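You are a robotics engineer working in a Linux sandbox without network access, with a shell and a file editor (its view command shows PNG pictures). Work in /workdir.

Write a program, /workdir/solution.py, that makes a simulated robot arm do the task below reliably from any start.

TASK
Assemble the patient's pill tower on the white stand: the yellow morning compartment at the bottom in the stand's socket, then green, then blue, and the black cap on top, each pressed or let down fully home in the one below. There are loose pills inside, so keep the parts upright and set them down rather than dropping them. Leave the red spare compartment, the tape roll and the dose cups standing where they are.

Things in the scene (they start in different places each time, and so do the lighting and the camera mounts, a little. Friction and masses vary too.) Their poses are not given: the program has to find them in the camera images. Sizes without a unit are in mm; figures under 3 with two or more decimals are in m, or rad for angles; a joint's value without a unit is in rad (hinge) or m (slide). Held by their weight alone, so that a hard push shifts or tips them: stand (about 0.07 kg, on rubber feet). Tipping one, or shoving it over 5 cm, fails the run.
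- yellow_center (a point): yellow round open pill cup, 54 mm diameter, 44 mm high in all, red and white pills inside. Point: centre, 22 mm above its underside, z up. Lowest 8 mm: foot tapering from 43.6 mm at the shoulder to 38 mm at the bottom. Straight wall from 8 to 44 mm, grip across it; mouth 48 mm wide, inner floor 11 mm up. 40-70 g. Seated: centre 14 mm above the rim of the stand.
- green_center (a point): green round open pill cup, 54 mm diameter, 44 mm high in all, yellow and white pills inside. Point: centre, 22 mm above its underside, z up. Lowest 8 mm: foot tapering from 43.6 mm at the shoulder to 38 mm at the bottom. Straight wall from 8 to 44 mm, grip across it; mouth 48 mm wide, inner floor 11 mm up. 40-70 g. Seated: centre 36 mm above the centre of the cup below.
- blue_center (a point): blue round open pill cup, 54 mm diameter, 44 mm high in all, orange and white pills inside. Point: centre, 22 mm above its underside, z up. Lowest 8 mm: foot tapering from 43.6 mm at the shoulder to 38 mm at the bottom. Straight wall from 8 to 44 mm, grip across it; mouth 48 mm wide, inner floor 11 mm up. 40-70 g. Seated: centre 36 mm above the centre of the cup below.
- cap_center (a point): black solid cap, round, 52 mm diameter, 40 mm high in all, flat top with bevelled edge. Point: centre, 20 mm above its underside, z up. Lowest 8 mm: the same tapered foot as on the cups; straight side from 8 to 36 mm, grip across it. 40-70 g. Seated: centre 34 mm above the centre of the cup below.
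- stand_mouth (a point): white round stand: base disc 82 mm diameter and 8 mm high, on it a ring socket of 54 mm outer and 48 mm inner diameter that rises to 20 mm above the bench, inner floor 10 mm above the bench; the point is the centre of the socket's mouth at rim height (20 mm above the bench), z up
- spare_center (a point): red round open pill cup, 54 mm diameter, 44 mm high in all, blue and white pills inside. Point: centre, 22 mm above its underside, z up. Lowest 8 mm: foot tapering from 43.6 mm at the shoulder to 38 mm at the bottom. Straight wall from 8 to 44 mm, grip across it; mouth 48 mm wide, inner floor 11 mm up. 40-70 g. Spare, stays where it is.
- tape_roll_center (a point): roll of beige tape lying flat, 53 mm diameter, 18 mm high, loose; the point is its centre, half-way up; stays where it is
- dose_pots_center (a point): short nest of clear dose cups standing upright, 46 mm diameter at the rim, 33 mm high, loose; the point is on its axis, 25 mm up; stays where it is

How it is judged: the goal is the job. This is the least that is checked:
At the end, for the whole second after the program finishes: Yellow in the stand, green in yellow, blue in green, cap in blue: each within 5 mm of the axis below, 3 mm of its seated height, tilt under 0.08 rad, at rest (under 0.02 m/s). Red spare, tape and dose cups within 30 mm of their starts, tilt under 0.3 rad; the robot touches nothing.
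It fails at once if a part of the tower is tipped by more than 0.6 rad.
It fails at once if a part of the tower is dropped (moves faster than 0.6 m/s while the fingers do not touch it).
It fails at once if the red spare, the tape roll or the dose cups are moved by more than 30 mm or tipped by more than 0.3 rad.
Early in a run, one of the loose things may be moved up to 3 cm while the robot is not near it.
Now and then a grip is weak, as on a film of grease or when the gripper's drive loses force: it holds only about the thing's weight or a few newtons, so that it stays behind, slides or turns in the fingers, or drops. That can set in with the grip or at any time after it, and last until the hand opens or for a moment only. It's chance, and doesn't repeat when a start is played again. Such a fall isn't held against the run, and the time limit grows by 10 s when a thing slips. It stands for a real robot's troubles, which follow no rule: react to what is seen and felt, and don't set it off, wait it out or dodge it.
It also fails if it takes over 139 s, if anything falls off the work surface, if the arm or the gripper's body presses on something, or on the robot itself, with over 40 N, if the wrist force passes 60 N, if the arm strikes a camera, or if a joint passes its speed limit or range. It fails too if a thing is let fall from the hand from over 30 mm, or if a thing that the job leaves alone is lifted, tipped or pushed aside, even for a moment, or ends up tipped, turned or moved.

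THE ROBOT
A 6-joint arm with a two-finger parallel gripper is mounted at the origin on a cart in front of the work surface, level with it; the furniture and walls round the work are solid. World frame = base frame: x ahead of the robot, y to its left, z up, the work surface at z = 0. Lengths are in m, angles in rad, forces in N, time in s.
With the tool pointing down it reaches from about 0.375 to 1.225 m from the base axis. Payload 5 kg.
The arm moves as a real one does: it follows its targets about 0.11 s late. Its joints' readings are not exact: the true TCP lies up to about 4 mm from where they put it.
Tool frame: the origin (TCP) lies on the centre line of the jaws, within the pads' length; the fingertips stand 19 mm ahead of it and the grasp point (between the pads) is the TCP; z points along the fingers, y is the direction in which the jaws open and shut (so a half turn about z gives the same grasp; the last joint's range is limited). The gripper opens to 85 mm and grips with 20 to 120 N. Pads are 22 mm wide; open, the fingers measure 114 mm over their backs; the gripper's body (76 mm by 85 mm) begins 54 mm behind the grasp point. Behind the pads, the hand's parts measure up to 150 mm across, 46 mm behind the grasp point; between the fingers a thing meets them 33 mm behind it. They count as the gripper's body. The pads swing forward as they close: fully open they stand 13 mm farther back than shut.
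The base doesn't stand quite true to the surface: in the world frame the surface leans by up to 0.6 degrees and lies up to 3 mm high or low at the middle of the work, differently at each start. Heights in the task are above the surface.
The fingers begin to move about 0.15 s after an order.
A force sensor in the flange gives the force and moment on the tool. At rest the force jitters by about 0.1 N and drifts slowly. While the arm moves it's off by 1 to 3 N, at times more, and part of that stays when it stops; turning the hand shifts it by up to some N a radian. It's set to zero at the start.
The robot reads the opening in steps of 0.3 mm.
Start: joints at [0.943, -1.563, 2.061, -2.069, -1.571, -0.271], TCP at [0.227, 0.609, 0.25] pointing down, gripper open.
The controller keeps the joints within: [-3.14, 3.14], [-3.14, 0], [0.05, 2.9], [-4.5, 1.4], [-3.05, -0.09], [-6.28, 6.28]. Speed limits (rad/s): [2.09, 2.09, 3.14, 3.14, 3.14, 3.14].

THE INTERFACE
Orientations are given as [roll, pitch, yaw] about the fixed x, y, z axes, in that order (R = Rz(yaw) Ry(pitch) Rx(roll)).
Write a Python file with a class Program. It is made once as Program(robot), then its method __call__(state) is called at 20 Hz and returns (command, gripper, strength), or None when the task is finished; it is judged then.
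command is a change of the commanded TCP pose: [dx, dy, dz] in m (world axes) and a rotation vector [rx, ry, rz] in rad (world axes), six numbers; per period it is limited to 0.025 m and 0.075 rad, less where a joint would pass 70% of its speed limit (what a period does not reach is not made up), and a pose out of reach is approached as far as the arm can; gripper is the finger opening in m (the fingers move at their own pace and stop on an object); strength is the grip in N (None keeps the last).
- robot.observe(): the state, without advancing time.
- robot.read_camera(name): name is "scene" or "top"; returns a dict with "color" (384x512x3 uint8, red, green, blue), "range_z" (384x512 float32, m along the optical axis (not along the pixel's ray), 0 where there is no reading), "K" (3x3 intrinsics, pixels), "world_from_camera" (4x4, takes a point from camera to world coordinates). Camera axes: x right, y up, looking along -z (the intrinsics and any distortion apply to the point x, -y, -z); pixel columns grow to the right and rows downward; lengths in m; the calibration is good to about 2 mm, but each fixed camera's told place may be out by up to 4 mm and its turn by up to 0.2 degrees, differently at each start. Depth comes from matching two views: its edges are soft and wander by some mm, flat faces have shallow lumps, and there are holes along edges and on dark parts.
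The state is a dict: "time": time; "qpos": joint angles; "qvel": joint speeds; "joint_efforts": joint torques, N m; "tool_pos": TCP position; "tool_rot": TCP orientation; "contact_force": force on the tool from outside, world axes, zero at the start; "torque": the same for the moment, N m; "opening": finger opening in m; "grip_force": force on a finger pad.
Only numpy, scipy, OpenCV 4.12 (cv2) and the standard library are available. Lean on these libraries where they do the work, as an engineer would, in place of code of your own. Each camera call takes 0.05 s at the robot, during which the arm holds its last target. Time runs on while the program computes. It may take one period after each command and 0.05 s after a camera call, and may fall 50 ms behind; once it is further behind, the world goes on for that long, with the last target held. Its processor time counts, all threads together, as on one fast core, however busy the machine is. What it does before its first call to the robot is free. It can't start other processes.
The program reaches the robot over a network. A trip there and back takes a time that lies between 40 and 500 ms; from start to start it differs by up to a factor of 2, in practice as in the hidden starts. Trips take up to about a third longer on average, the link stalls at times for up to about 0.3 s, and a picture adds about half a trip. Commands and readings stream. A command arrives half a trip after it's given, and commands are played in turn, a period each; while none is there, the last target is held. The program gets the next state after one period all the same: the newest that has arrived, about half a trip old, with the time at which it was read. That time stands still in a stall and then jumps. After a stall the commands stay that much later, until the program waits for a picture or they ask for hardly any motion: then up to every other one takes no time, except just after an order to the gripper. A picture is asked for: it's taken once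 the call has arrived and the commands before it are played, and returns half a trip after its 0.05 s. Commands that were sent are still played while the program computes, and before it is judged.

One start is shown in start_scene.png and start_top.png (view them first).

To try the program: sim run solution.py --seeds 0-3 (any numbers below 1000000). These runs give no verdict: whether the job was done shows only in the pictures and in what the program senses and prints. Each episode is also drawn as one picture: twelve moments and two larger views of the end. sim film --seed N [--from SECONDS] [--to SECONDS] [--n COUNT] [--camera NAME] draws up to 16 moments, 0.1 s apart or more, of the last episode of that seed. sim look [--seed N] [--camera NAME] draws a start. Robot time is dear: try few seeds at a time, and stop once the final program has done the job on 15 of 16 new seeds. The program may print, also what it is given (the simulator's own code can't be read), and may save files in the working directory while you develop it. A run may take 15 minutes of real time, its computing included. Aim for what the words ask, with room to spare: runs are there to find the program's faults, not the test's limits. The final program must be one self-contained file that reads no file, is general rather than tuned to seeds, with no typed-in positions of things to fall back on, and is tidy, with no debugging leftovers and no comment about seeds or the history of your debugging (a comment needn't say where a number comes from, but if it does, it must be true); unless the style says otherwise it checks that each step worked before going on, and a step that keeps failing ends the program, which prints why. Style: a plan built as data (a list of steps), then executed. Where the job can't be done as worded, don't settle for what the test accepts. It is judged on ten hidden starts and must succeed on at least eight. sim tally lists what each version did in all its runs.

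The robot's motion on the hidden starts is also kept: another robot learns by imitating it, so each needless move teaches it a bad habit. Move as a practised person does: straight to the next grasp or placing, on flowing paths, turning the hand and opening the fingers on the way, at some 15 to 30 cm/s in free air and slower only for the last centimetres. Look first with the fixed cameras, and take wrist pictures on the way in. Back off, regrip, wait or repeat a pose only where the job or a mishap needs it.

View /workdir/start_scene.png

View /workdir/start_top.png

```bash
cd /workdir; ls -la; sim --help; sim run --help; nproc; python3 -V
```

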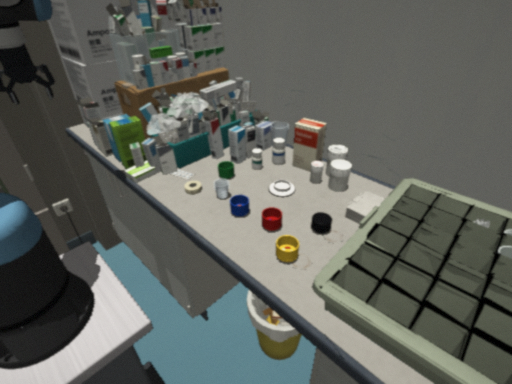

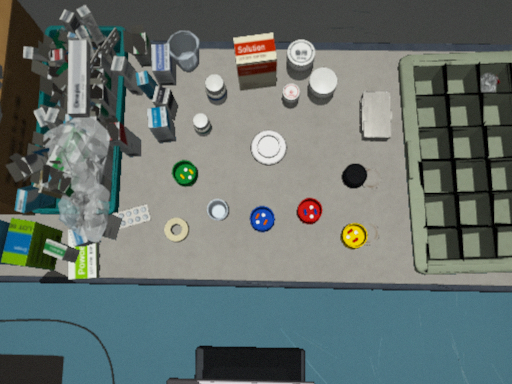

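```text
total 620
drwxr-xr-x  3 agent agent   4096 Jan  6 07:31 .
drwxr-xr-x 23 root  root    4096 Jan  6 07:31 ..
drwxr-xr-x  2 agent agent   4096 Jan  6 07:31 pics
-rw-r--r--  1 agent agent 303737 Jan  1  1970 start_scene.png
-rw-r--r--  1 agent agent 312032 Jan  1  1970 start_top.png
usage: sim [-h] {run,look,film,tally} ...

positional arguments:
  {run,look,film,tally}

options:
  -h, --help            show this help message and exit
usage: sim run [-h] [--seeds SEEDS] [--film] program

positional arguments:
  program

options:
  -h, --help     show this help message and exit
  --seeds SEEDS
  --film
4
Python 3.13.15
```

```bash
cd /workdir; mkdir -p data; cat > cap.py <<'E'
import numpy as np, pickle, time, os, glob
class Program:
    def __init__(s, robot):
        s.r=robot
        d={'st':robot.observe(),'top':[], 'scene':[]}
        for i in range(3):
            for n in ('top','scene'):
                d[n].append(robot.read_camera(n)); print(n, robot.observe()['time'])
        print(d['st'], [a for a in dir(robot) if a[0]!='_'])
        print(d['top'][0]['K'],d['top'][0]['world_from_camera'],d['scene'][0]['K'],d['scene'][0]['world_from_camera'], d['top'][0].keys())
        pickle.dump(d,open('/workdir/data/c_%d.pkl'%time.time_ns(),'wb'))
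    def __call__(s,st): return None
E
sim run cap.py --seeds 0-7; ls data pics; sim film --help; sim look --help
```

```text
seed 0: ran (2.33 s)
  peaks (forces smoothed over 0.04 s; joint_speed as a share of its limit): {'wrist_N': 0.03, 'joint_speed': 0.0}
  printed:
    top 0.125
    scene 0.2667
    top 0.4417
    scene 0.6
    top 0.8
    scene 0.9917
    {'time': 0.0, 'qpos': array([ 0.94299446, -1.56330282,  2.06121032, -2.06879787, -1.57080065,
           -0.27101452]), 'qvel': array([ 0.00041894, -0.00016301, -0.00036237, -0.00067333, -0.00021254,
           -0.00025575]), 'joint_efforts': array([-6.29536177e-03, -4.24844377e+01, -4.13580018e+01, -4.12433346e+00,
           -1.55039694e-02,  2.20524344e-03]), 'tool_pos': array([0.22704155, 0.60907085, 0.25034124]), 'tool_rot': array([ 3.14156332e+00, -8.94557305e-05,  1.21400898e+00]), 'contact_force': array([0., 0., 0.]), 'torque': array([-3.11766288e-05, -4.38665128e-04,  2.65353098e-04]), 'grip_force': 0.0, 'opening': 0.085408} ['IKError', 'observe', 'read_camera']
    [[599.63256099   0.         254.85894288]
     [  0.         599.63256099 192.06025219]
     [  0.           0.           1.        ]] [[ 0.00401011  0.98322412 -0.1823575   0.3365493 ]
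     [-0.99998734  0.00338841 -0.0037207  -0.03210583]
     [-0.00304038  0.18237011  0.98322525  1.34817765]
     [ 0.          0.          0.          1.        ]] [[299.51317894   0.         253.03054579]
     [  0.         299.51317894 187.37874189]
     [  0.           0.           1.        ]] [[ 0.70120651  0.42512571 -0.57234392  0.0739307 ]
     [-0.71231732  0.38371145 -0.5876815  -0.54646526]
     [-0.0302236   0.81977658  0.57188538  0.53035654]
     [ 0.          0.          0.          1.        ]] dict_keys(['color', 'range_z', 'K', 'world_from_camera'])
seed 1: ran (2.0 s)
  peaks (forces smoothed over 0.04 s; joint_speed as a share of its limit): {'wrist_N': 0.03, 'joint_speed': 0.0}
  printed:
    top 0.0917
    scene 0.2167
    top 0.3417
    scene 0.45
    top 0.5583
    scene 0.6833
    {'time': 0.0, 'qpos': array([ 0.94300122, -1.56329665,  2.06120087, -2.06880451, -1.57079875,
           -0.27099662]), 'qvel': array([-5.57581588e-06,  1.91187024e-04,  2.41108339e-04, -7.55817053e-04,
            2.27344835e-03,  4.11916977e-04]), 'joint_efforts': array([-4.54060568e-01, -4.17659178e+01, -4.15725653e+01, -4.14324321e+00,
           -1.52898910e-02,  5.14446145e-03]), 'tool_pos': array([0.22704135, 0.60907865, 0.25034405]), 'tool_rot': array([ 3.14156249e+00, -9.95261581e-05,  1.21399784e+00]), 'contact_force': array([0., 0., 0.]), 'torque': array([0.00508438, 0.00338939, 0.00191585]), 'grip_force': 0.0, 'opening': 0.085408} ['IKError', 'observe', 'read_camera']
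    [[599.63256099   0.         254.85894288]
     [  0.         599.63256099 192.06025219]
     [  0.           0.           1.        ]] [[-0.0191101   0.98850387 -0.14998298  0.34968889]
     [-0.99980103 -0.0180354   0.00852256 -0.03531212]
     [ 0.00571958  0.150116    0.98865185  1.34419531]
     [ 0.          0.          0.          1.        ]] [[299.51317894   0.         253.03054579]
     [  0.         299.51317894 187.37874189]
     [  0.           0.           1.        ]] [[ 0.70338651  0.41408831 -0.57773549  0.09359185]
     [-0.71075804  0.40014048 -0.57854179 -0.52541114]
     [-0.00839203  0.81756863  0.57577001  0.53904267]
     [ 0.          0.          0.          1.        ]] dict_keys(['color', 'range_z', 'K', 'world_from_camera'])
seed 2: ran (2.29 s)
  peaks (forces smoothed over 0.04 s; joint_speed as a share of its limit): {'wrist_N': 0.03, 'joint_speed': 0.0}
  printed:
    top 0.2167
    scene 0.3667
    top 0.5167
    scene 0.6667
    top 0.8083
    scene 0.9583
    {'time': 0.0, 'qpos': array([ 0.94301022, -1.56329651,  2.06120545, -2.06879851, -1.57080605,
           -0.2709913 ]), 'qvel': array([-0.00037957, -0.00032865,  0.00027549,  0.00042595,  0.0011806 ,
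           -0.00066011]), 'joint_efforts': array([ 1.02595733e-01, -4.26627491e+01, -4.13086606e+01, -4.12019506e+00,
           -1.32814659e-02, -3.87312789e-03]), 'tool_pos': array([0.22703506, 0.6090762 , 0.2503404 ]), 'tool_rot': array([ 3.14155832e+00, -8.72356564e-05,  1.21400152e+00]), 'contact_force': array([0., 0., 0.]), 'torque': array([-7.80509750e-05,  7.38649081e-04,  5.57010436e-04]), 'grip_force': 0.0, 'opening': 0.085408} ['IKError', 'observe', 'read_camera']
    [[599.63256099   0.         254.85894288]
     [  0.         599.63256099 192.06025219]
     [  0.           0.           1.        ]] [[-0.0286893   0.98348741 -0.17868813  0.32067623]
     [-0.9994842  -0.03080501 -0.00907636 -0.05211145]
     [-0.01443098  0.17833557  0.9838639   1.3680628 ]
     [ 0.          0.          0.          1.        ]] [[299.51317894   0.         253.03054579]
     [  0.         299.51317894 187.37874189]
     [  0.           0.           1.        ]] [[ 7.07544090e-01  4.07327764e-01 -5.77464677e-01  6.88672227e-02]
     [-7.06669200e-01  4.07787096e-01 -5.78211316e-01 -5.49151976e-01]
     [-3.88786646e-05  8.17186501e-01  5.76373335e-01  5.35991007e-01]
     [ 0.00000000e+00  0.00000000e+00  0.00000000e+00  1.00000000e+00]] dict_keys(['color', 'range_z', 'K', 'world_from_camera'])
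seed 3: ran (2.1 s)
  peaks (forces smoothed over 0.04 s; joint_speed as a share of its limit): {'wrist_N': 0.03, 'joint_speed': 0.0}
  printed:
    top 0.1
    scene 0.2333
    top 0.3667
    scene 0.4833
    top 0.6333
    scene 0.775
    {'time': 0.0, 'qpos': array([ 0.94300373, -1.56329776,  2.06119868, -2.06879937, -1.57078959,
           -0.27100004]), 'qvel': array([-3.97890884e-04,  4.84971814e-04,  3.56721076e-04,  6.37490658e-05,
            2.51633203e-04, -4.45036432e-04]), 'joint_efforts': array([ 5.31761587e-01, -4.27834030e+01, -4.12738214e+01, -4.11079034e+00,
            7.82038799e-03, -7.85946628e-04]), 'tool_pos': array([0.22703764, 0.60908045, 0.25034548]), 'tool_rot': array([ 3.14157181e+00, -1.00194066e-04,  1.21400377e+00]), 'contact_force': array([0., 0., 0.]), 'torque': array([-0.00400265,  0.00062692,  0.00305132]), 'grip_force': 0.0, 'opening': 0.085408} ['IKError', 'observe', 'read_camera']
    [[599.63256099   0.         254.85894288]
     [  0.         599.63256099 192.06025219]
     [  0.           0.           1.        ]] [[-0.01234605  0.98447871 -0.17506927  0.32504578]
     [-0.99988392 -0.01371815 -0.00662942 -0.04708803]
     [-0.00892815  0.1749671   0.9845338   1.35976186]
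     [ 0.          0.          0.          1.        ]] [[299.51317894   0.         253.03054579]
     [  0.         299.51317894 187.37874189]
     [  0.           0.           1.        ]] [[ 0.73334836  0.36650546 -0.57260277  0.07335686]
     [-0.67930742  0.4287645  -0.59556899 -0.53574759]
     [ 0.02723245  0.82573286  0.56340362  0.5364329 ]
     [ 0.          0.          0.          1.        ]] dict_keys(['color', 'range_z', 'K', 'world_from_camera'])
seed 4: ran (2.12 s)
  peaks (forces smoothed over 0.04 s; joint_speed as a share of its limit): {'wrist_N': 0.04, 'joint_speed': 0.0}
  printed:
    top 0.1167
    scene 0.2417
    top 0.3833
    scene 0.525
    top 0.65
    scene 0.7917
    {'time': 0.0, 'qpos': array([ 0.94300276, -1.56329642,  2.06120371, -2.068794  , -1.57079723,
           -0.27100066]), 'qvel': array([-9.96763554e-05,  2.64712683e-04, -8.09793524e-04, -1.29249038e-04,
           -1.15632608e-03,  4.11378888e-04]), 'joint_efforts': array([-3.26057034e-01, -4.18098863e+01, -4.15669324e+01, -4.14131636e+00,
           -2.01303152e-02, -2.93454305e-03]), 'tool_pos': array([0.22703751, 0.6090757 , 0.25034088]), 'tool_rot': array([ 3.14156759e+00, -8.68440306e-05,  1.21400342e+00]), 'contact_force': array([0., 0., 0.]), 'torque': array([ 0.00071004, -0.00132801,  0.00621443]), 'grip_force': 0.0, 'opening': 0.085408} ['IKError', 'observe', 'read_camera']
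    [[599.63256099   0.         254.85894288]
     [  0.         599.63256099 192.06025219]
     [  0.           0.           1.        ]] [[-0.03117125  0.98345879 -0.17842972  0.34822793]
     [-0.9994991  -0.02969336  0.01094797 -0.03518342]
     [ 0.0054687   0.1786816   0.98389175  1.34423907]
     [ 0.          0.          0.          1.        ]] [[299.51317894   0.         253.03054579]
     [  0.         299.51317894 187.37874189]
     [  0.           0.           1.        ]] [[ 7.00246221e-01  4.31371725e-01 -5.68835359e-01  8.87078308e-02]
     [-7.13900738e-01  4.24217115e-01 -5.57122585e-01 -5.21790279e-01]
     [ 9.82764309e-04  7.96214968e-01  6.05013024e-01  5.61484856e-01]
     [ 0.00000000e+00  0.00000000e+00  0.00000000e+00  1.00000000e+00]] dict_keys(['color', 'range_z', 'K', 'world_from_camera'])
seed 5: ran (2.18 s)
  peaks (forces smoothed over 0.04 s; joint_speed as a share of its limit): {'wrist_N': 0.03, 'joint_speed': 0.0}
  printed:
    top 0.0917
    scene 0.3833
    top 0.4917
    scene 0.6167
    top 0.725
    scene 0.85
    {'time': 0.0, 'qpos': array([ 0.94300425, -1.56330348,  2.06120185, -2.06880958, -1.57079602,
           -0.27100921]), 'qvel': array([ 7.53974946e-05,  8.22233863e-04, -6.67054085e-04, -5.00854967e-04,
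           -7.00067234e-04,  3.49808016e-04]), 'joint_efforts': array([ 1.74519357e-03, -4.26914646e+01, -4.13104316e+01, -4.11492511e+00,
           -2.48114300e-02,  2.57660310e-03]), 'tool_pos': array([0.22703912, 0.60908007, 0.25034833]), 'tool_rot': array([ 3.14156220e+00, -1.10773435e-04,  1.21401346e+00]), 'contact_force': array([0., 0., 0.]), 'torque': array([-0.00598071, -0.00210348, -0.00051024]), 'grip_force': 0.0, 'opening': 0.085408} ['IKError', 'observe', 'read_camera']
    [[599.63256099   0.         254.85894288]
     [  0.         599.63256099 192.06025219]
     [  0.           0.           1.        ]] [[-0.01827081  0.98180654 -0.18900291  0.31439235]
     [-0.99980114 -0.01945162 -0.00439435 -0.04876695]
     [-0.00799082  0.18888504  0.98196669  1.36855781]
     [ 0.          0.          0.          1.        ]] [[299.51317894   0.         253.03054579]
     [  0.         299.51317894 187.37874189]
     [  0.           0.           1.        ]] [[ 0.68712265  0.40558628 -0.60279535  0.07988399]
     [-0.72631792  0.36288465 -0.58376109 -0.52166266]
     [-0.01802031  0.83893653  0.54393085  0.5276093 ]
     [ 0.          0.          0.          1.        ]] dict_keys(['color', 'range_z', 'K', 'world_from_camera'])
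seed 6: ran (2.2 s)
  peaks (forces smoothed over 0.04 s; joint_speed as a share of its limit): {'wrist_N': 0.03, 'joint_speed': 0.0}
  printed:
    top 0.1083
    scene 0.2667
    top 0.4167
    scene 0.5667
    top 0.725
    scene 0.8667
    {'time': 0.0, 'qpos': array([ 0.9429938 , -1.56330467,  2.06120146, -2.06880218, -1.57080815,
           -0.27099233]), 'qvel': array([-3.04262306e-04,  5.74117451e-04,  6.60912123e-05, -2.04086349e-05,
           -1.42329682e-04,  2.83648999e-04]), 'joint_efforts': array([-3.88821840e-01, -4.19650355e+01, -4.15201732e+01, -4.13208512e+00,
           -1.64292109e-02,  2.33131686e-03]), 'tool_pos': array([0.22704704, 0.60907424, 0.25034843]), 'tool_rot': array([ 3.14155206e+00, -1.01913890e-04,  1.21398612e+00]), 'contact_force': array([0., 0., 0.]), 'torque': array([ 0.00073973, -0.00400239,  0.00275979]), 'grip_force': 0.0, 'opening': 0.085408} ['IKError', 'observe', 'read_camera']
    [[599.63256099   0.         254.85894288]
     [  0.         599.63256099 192.06025219]
     [  0.           0.           1.        ]] [[ 0.02279719  0.98579618 -0.16639166  0.33257375]
     [-0.99973311  0.02185632 -0.00748373 -0.05861115]
     [-0.00374072  0.16651786  0.98603134  1.37293493]
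     [ 0.          0.          0.          1.        ]] [[299.51317894   0.         253.03054579]
     [  0.         299.51317894 187.37874189]
     [  0.           0.           1.        ]] [[ 0.69564401  0.43308331 -0.57316512  0.09508415]
     [-0.71802712  0.39392313 -0.57381323 -0.51828975]
     [-0.02272594  0.81071784  0.58499583  0.56097496]
     [ 0.          0.          0.          1.        ]] dict_keys(['color', 'range_z', 'K', 'world_from_camera'])
seed 7: ran (2.16 s)
  peaks (forces smoothed over 0.04 s; joint_speed as a share of its limit): {'wrist_N': 0.03, 'joint_speed': 0.0}
  printed:
    top 0.1083
    scene 0.2583
    top 0.4
    scene 0.5417
    top 0.6833
    scene 0.8333
    {'time': 0.0, 'qpos': array([ 0.94299635, -1.56329617,  2.0612001 , -2.0688121 , -1.57079727,
           -0.27100678]), 'qvel': array([-4.13347501e-04, -2.49771285e-05,  4.83079959e-04, -4.08779992e-04,
            7.89984362e-04, -5.03616831e-04]), 'joint_efforts': array([ 2.62851139e-01, -4.28600787e+01, -4.12519478e+01, -4.10211122e+00,
           -1.41999039e-02, -7.64272995e-03]), 'tool_pos': array([0.22704546, 0.60907981, 0.25034514]), 'tool_rot': array([ 3.14156180e+00, -1.07512156e-04,  1.21400314e+00]), 'contact_force': array([0., 0., 0.]), 'torque': array([ 0.00471651, -0.00164398, -0.00435477]), 'grip_force': 0.0, 'opening': 0.085408} ['IKError', 'observe', 'read_camera']
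    [[599.63256099   0.         254.85894288]
     [  0.         599.63256099 192.06025219]
     [  0.           0.           1.        ]] [[-0.01653838  0.98551462 -0.16878217  0.33411418]
     [-0.9997239  -0.01348073  0.01924582 -0.03693814]
     [ 0.01669173  0.16905386  0.98546546  1.33910901]
     [ 0.          0.          0.          1.        ]] [[299.51317894   0.         253.03054579]
     [  0.         299.51317894 187.37874189]
     [  0.           0.           1.        ]] [[ 0.6771043   0.4030717  -0.6156809   0.05797602]
     [-0.73573309  0.35368293 -0.57758567 -0.54276436]
     [-0.01505261  0.84406255  0.53603342  0.52359144]
     [ 0.          0.          0.          1.        ]] dict_keys(['color', 'range_z', 'K', 'world_from_camera'])
8 run
data:
c_1799220718987603117.pkl
c_1799220719079977800.pkl
c_1799220719235233456.pkl
c_1799220719311566220.pkl
c_1799220725481652557.pkl
c_1799220725496610276.pkl
c_1799220725678103305.pkl
c_1799220726396875003.pkl

pics:
usage: sim film [-h] [--seed SEED] [--from START] [--to STOP] [--n N]
                [--camera CAMERA]

options:
  -h, --help       show this help message and exit
  --seed SEED
  --from START
  --to STOP
  --n N
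  --camera CAMERA
usage: sim look [-h] [--seed SEED] [--camera CAMERA]

options:
  -h, --help       show this help message and exit
  --seed SEED
  --camera CAMERA
```

```bash
cd /workdir; cat > v.py <<'E'
import pickle,glob,cv2,numpy as np
D=[pickle.load(open(f,'rb')) for f in sorted(glob.glob('data/c_*'))]
for n,(a,b,c,d) in (('top',(40,310,100,440)),('scene',(90,300,130,400))):
    t=[cv2.resize(x[n][0]['color'][a:b,c:d,::-1],None,fx=1.6 if n=='top' else 2,fy=1.6 if n=='top' else 2,interpolation=cv2.INTER_CUBIC) for x in D]
    cv2.imwrite(n+'.png',np.vstack([np.hstack(t[:3]),np.hstack(t[3:6]),np.hstack(t[6:]+[t[0]*0])]))
def cloud(f):
    v,u=np.mgrid[:384,:512];z=f['range_z'];K=f['K'];T=f['world_from_camera']
    p=np.stack([(u-K[0,2])/K[0,0]*z,-(v-K[1,2])/K[1,1]*z,-z],-1)
    return p@T[:3,:3].T+T[:3,3]
o=[]
for n,(a,b,c,d) in (('top',(60,300,130,420)),('scene',(90,300,130,420))):
    f=D[0][n][0];P=cloud(f)
    h=cv2.applyColorMap(np.clip((P[...,2]+.015)/.075*255,0,255).astype('u1'),cv2.COLORMAP_TURBO);h[f['range_z']==0]=0
    o.append(cv2.resize(np.hstack([f['color'][a:b,c:d,::-1],h[a:b,c:d]]),None,fx=3,fy=3,interpolation=cv2.INTER_NEAREST))
cv2.imwrite('h.png',np.vstack(o))
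E
python3 v.py
```

View /workdir/top.png

View /workdir/scene.png

View /workdir/h.png

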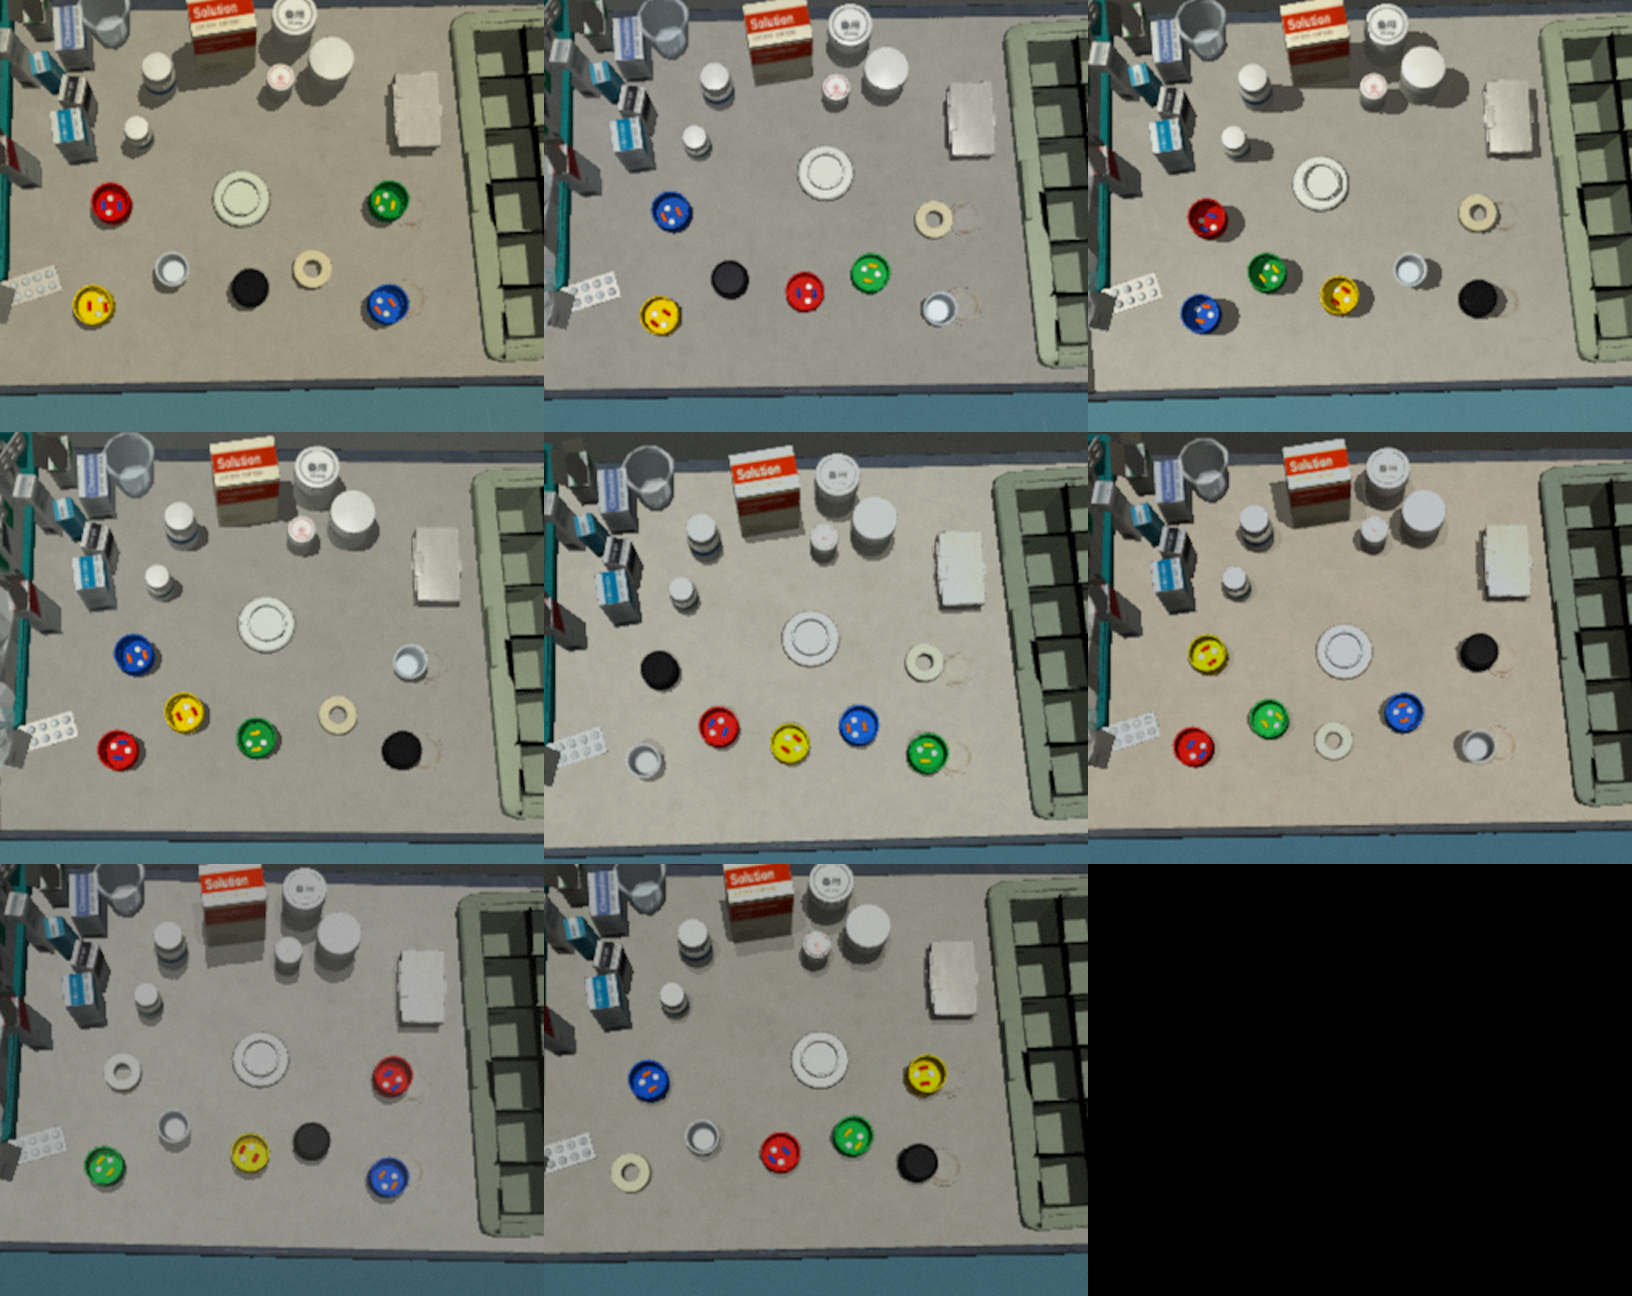

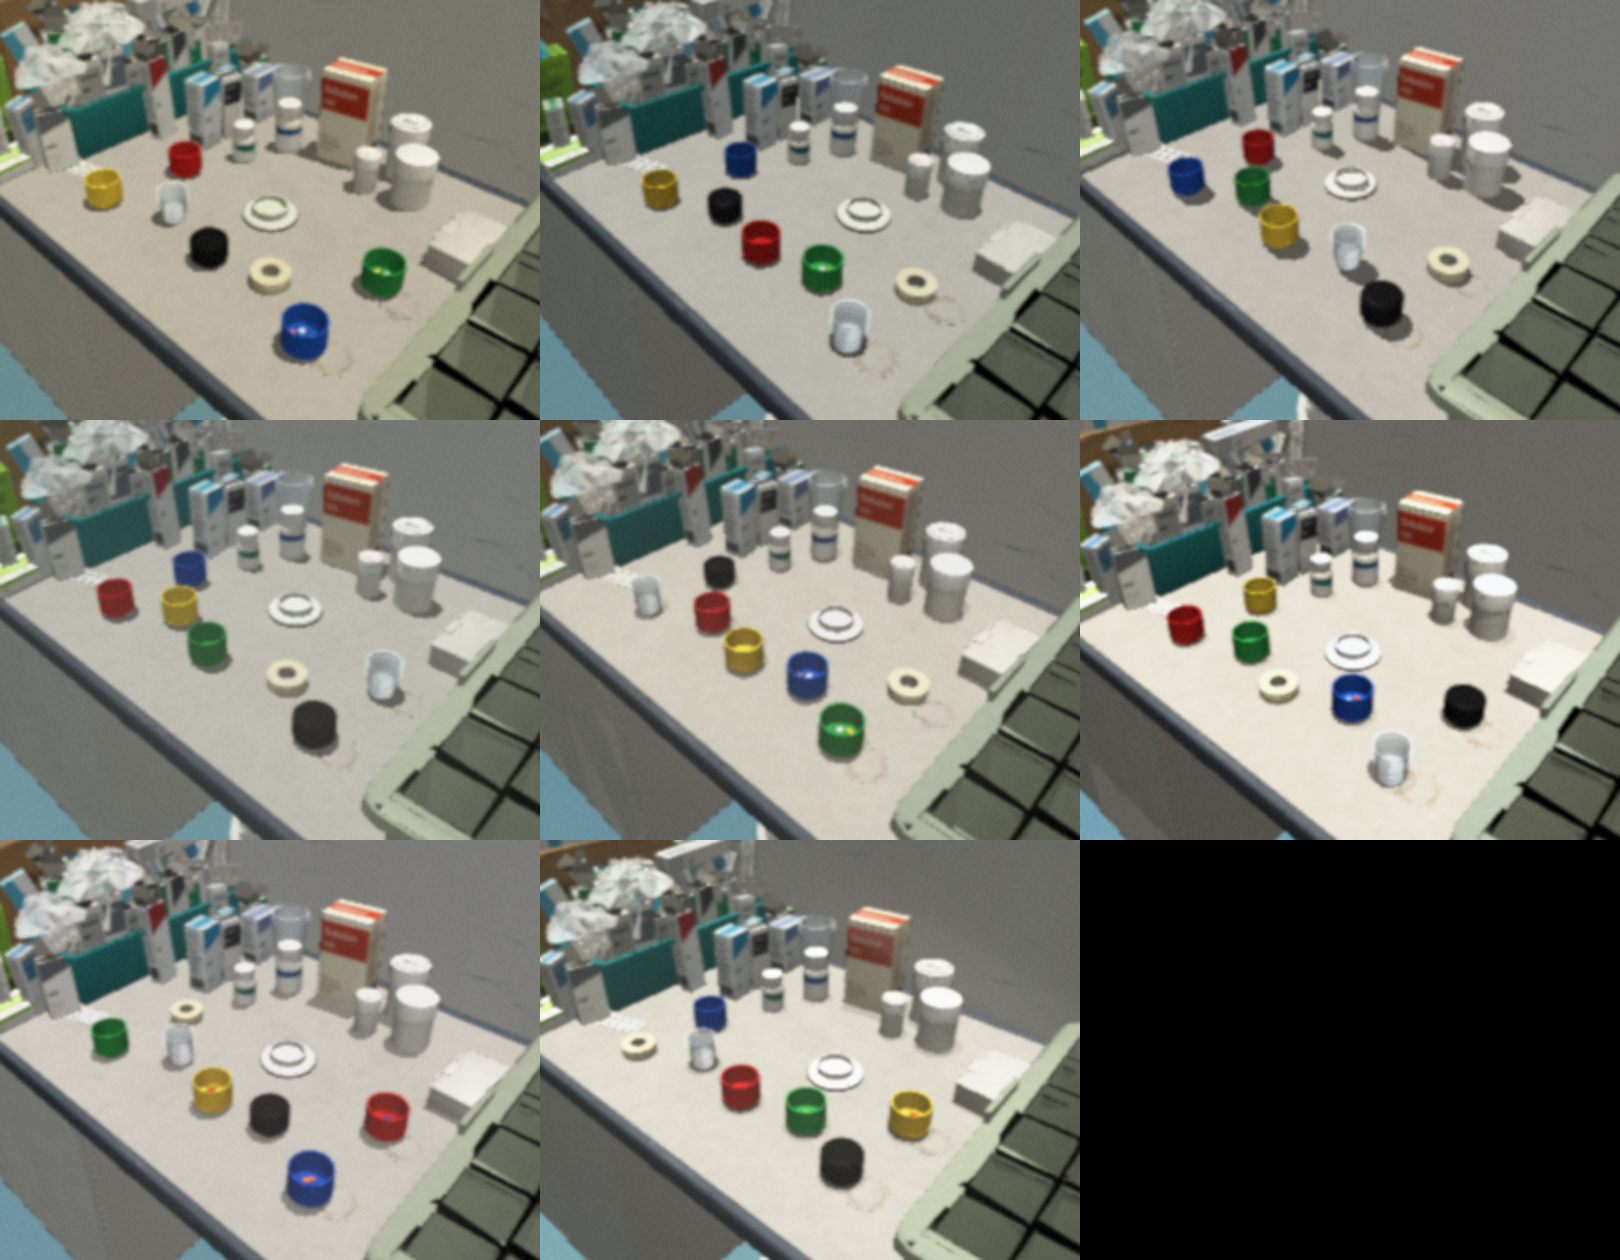

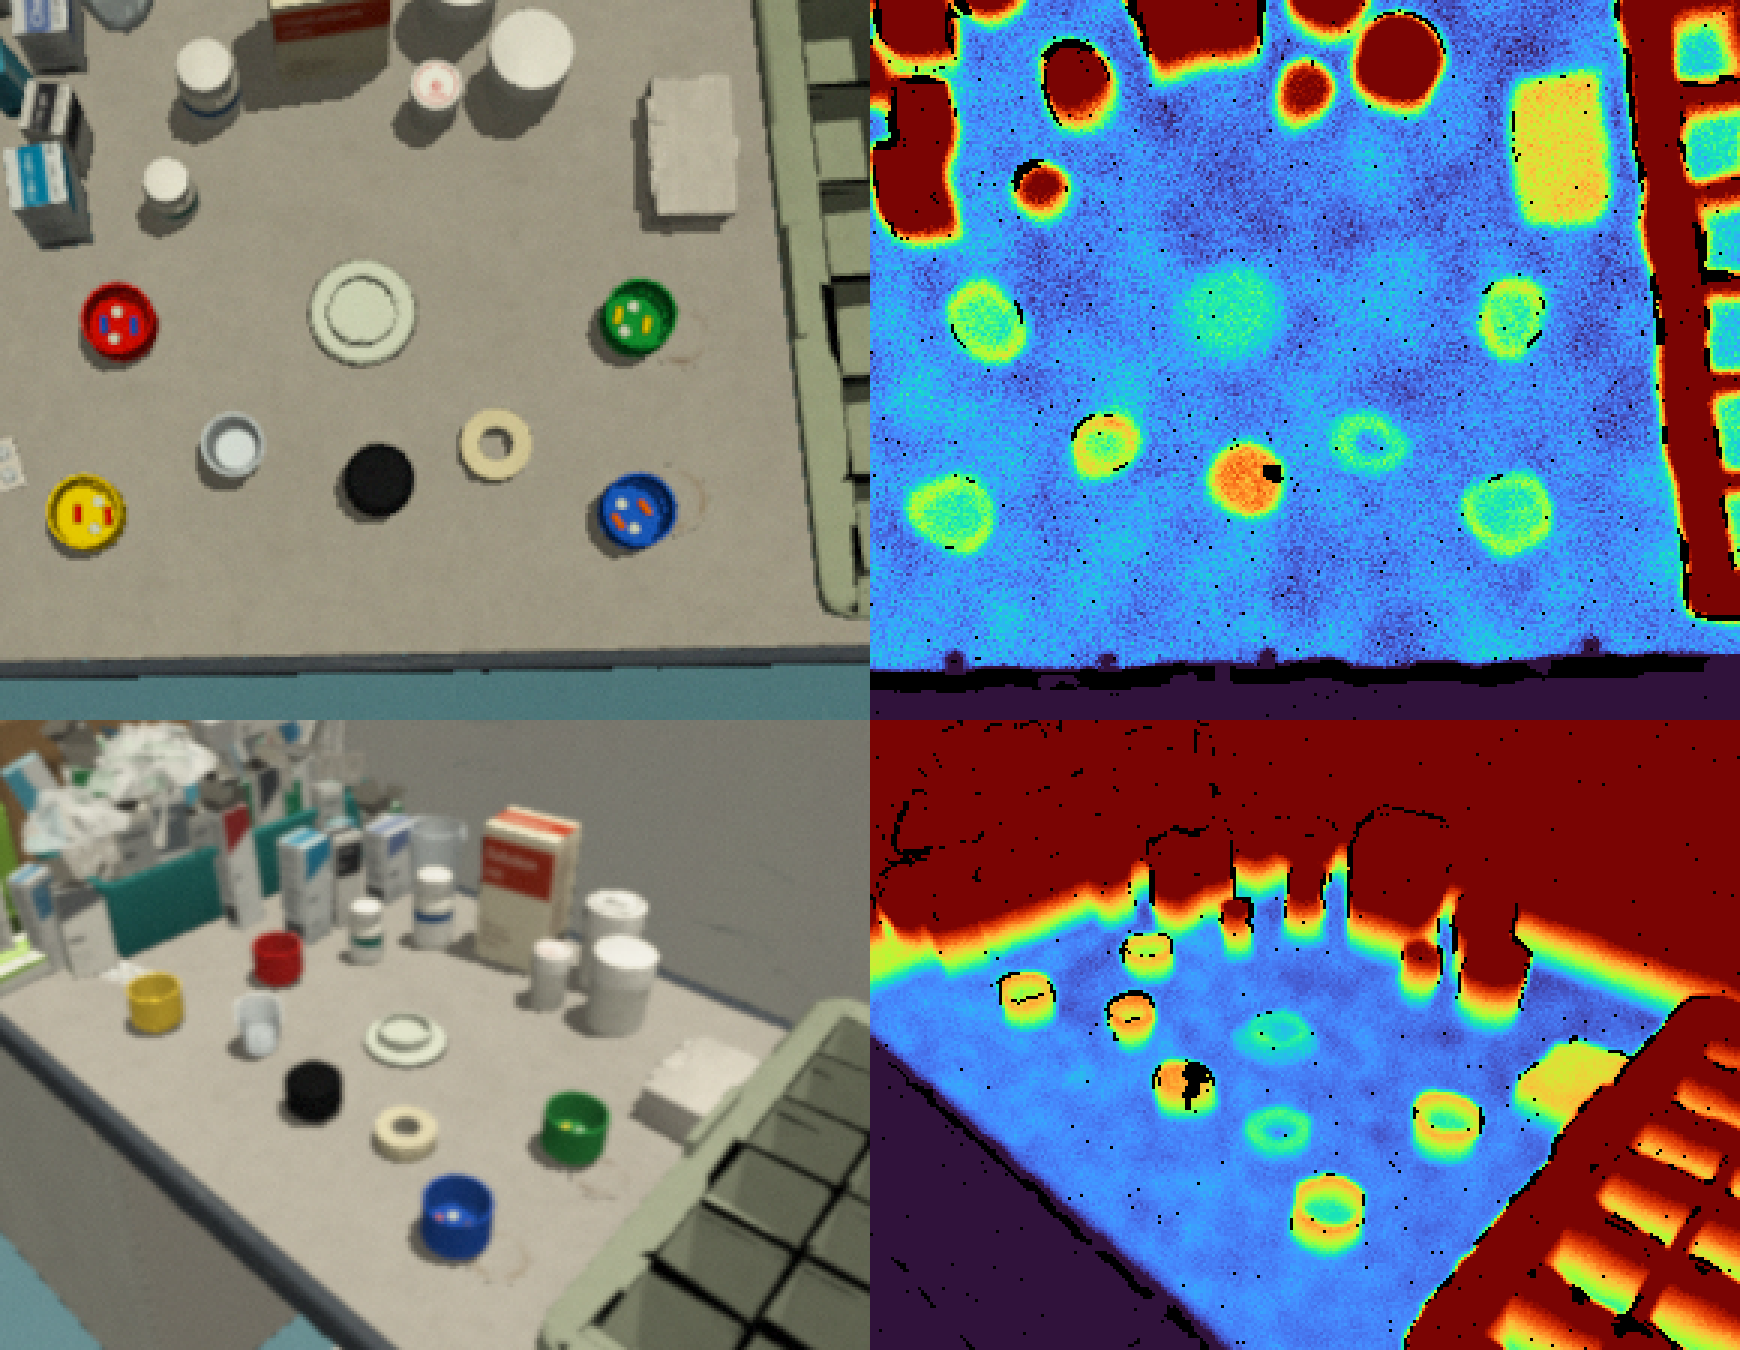

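```bash
cd /workdir; cat > v2.py <<'E'
exec(open('v.py').read().split('for n,')[0])
def cloud(f):
    v,u=np.mgrid[:384,:512];z=f['range_z'];K=f['K'];T=f['world_from_camera']
    p=np.stack([(u-K[0,2])/K[0,0]*z,-(v-K[1,2])/K[1,1]*z,-z],-1)
    return p@T[:3,:3].T+T[:3,3]
def proj(f,p):
    T=f['world_from_camera'];K=f['K'];q=(p-T[:3,3])@T[:3,:3]
    return int(K[0,2]+K[0,0]*q[0]/-q[2]),int(K[1,2]+K[1,1]*q[1]/q[2])
S=[(251,164),(275,148),(245,155),(266,160),(266,169),(260,177),(263,162),(272,162)]
rows=[[],[],[],[]]
for i,(d,s) in enumerate(zip(D,S)):
    P=cloud(d['top'][0]);p=P[s[1],s[0]];print(p)
    for j,n in enumerate(('top','scene')):
        u,v=proj(d[n][0],p);rows[j+2*(i//4)].append(cv2.resize(d[n][0]['color'][v-22:v+22,u-24:u+24,::-1],None,fx=8,fy=8,interpolation=cv2.INTER_NEAREST))
        for f in d[n][:2]:
            Q=cloud(f).reshape(-1,3);m=(Q[:,0]>.45)&(Q[:,0]<.8)&(abs(Q[:,1])<.28)&(abs(Q[:,2])<.015);Q=Q[m]
            A=np.c_[Q[:,:2]-[.6,0],np.ones(len(Q))];w=np.ones(len(Q),bool)
            for k in range(6):
                c=np.linalg.lstsq(A[w],Q[w,2],rcond=None)[0];r=Q[:,2]-A@c;w=abs(r)<2.2*r[w].std()
            print('  ',n,(c*1000).round(1),round(r[w].std()*1000,2))
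cv2.imwrite('h.png',np.vstack([np.hstack(r) for r in rows]))
E
python3 v2.py
```

View /workdir/h.png

```text
[ 0.61700067 -0.0393039   0.00784717]
   top [-7.9  2.2 -1.6] 3.19
   top [-11.8   1.4  -1.6] 3.22
   scene [-7.3  2.3 -2.7] 1.52
   scene [-6.7  1.2 -3.1] 1.63
[ 6.70500097e-01 -8.61991746e-02  3.14533612e-04]
   top [10.7  1.3 -3. ] 3.23
   top [10.3  0.  -2.8] 3.25
   scene [ 8.8  1.2 -1.1] 1.51
   scene [ 9.3  1.8 -1. ] 1.44
[ 0.65316588 -0.01940125  0.02032878]
   top [2.1 8.9 7.5] 3.08
   top [-0.4  9.   7.5] 3.02
   scene [ 3.8 10.2 -2.2] 1.5
   scene [ 3.7 10.9 -2.2] 1.56
[ 0.6575079  -0.05215223  0.01855596]
   top [ 0.9  3.1 10.6] 2.45
   top [ 0.7  3.  10.8] 2.39
   scene [-6.   8.3  4.4] 1.45
   scene [-6.3  9.4  4.6] 1.49
[ 0.64130029 -0.07684727  0.01672246]
   top [-10.5   0.1  -2.4] 3.15
   top [-8.5  0.1 -2.6] 3.25
   scene [-8.2 -2.6  0.9] 1.51
   scene [-8.5 -3.2  0.9] 1.5
[ 0.61179494 -0.05526669  0.00723717]
   top [-2.1 12.5 -3.6] 3.35
   top [-4.4 12.  -3.6] 3.28
   scene [-1.2  8.3 -2.9] 1.57
   scene [-1.9  7.6 -3. ] 1.59
[ 0.6324841  -0.06554092  0.01613154]
   top [-2.4  0.8  0.3] 3.22
   top [-6.1 -0.1  0.5] 3.16
   scene [-5.7  2.   4.2] 1.43
   scene [-5.3  1.2  4.1] 1.45
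[ 0.63185848 -0.10326587  0.00363751]
   top [ 4.3  7.4 -1.5] 3.24
   top [-0.3  5.9 -1.3] 3.27
   scene [ 2.9 10.4  0.2] 1.55
   scene [ 1.9 10.3  0.2] 1.46
```

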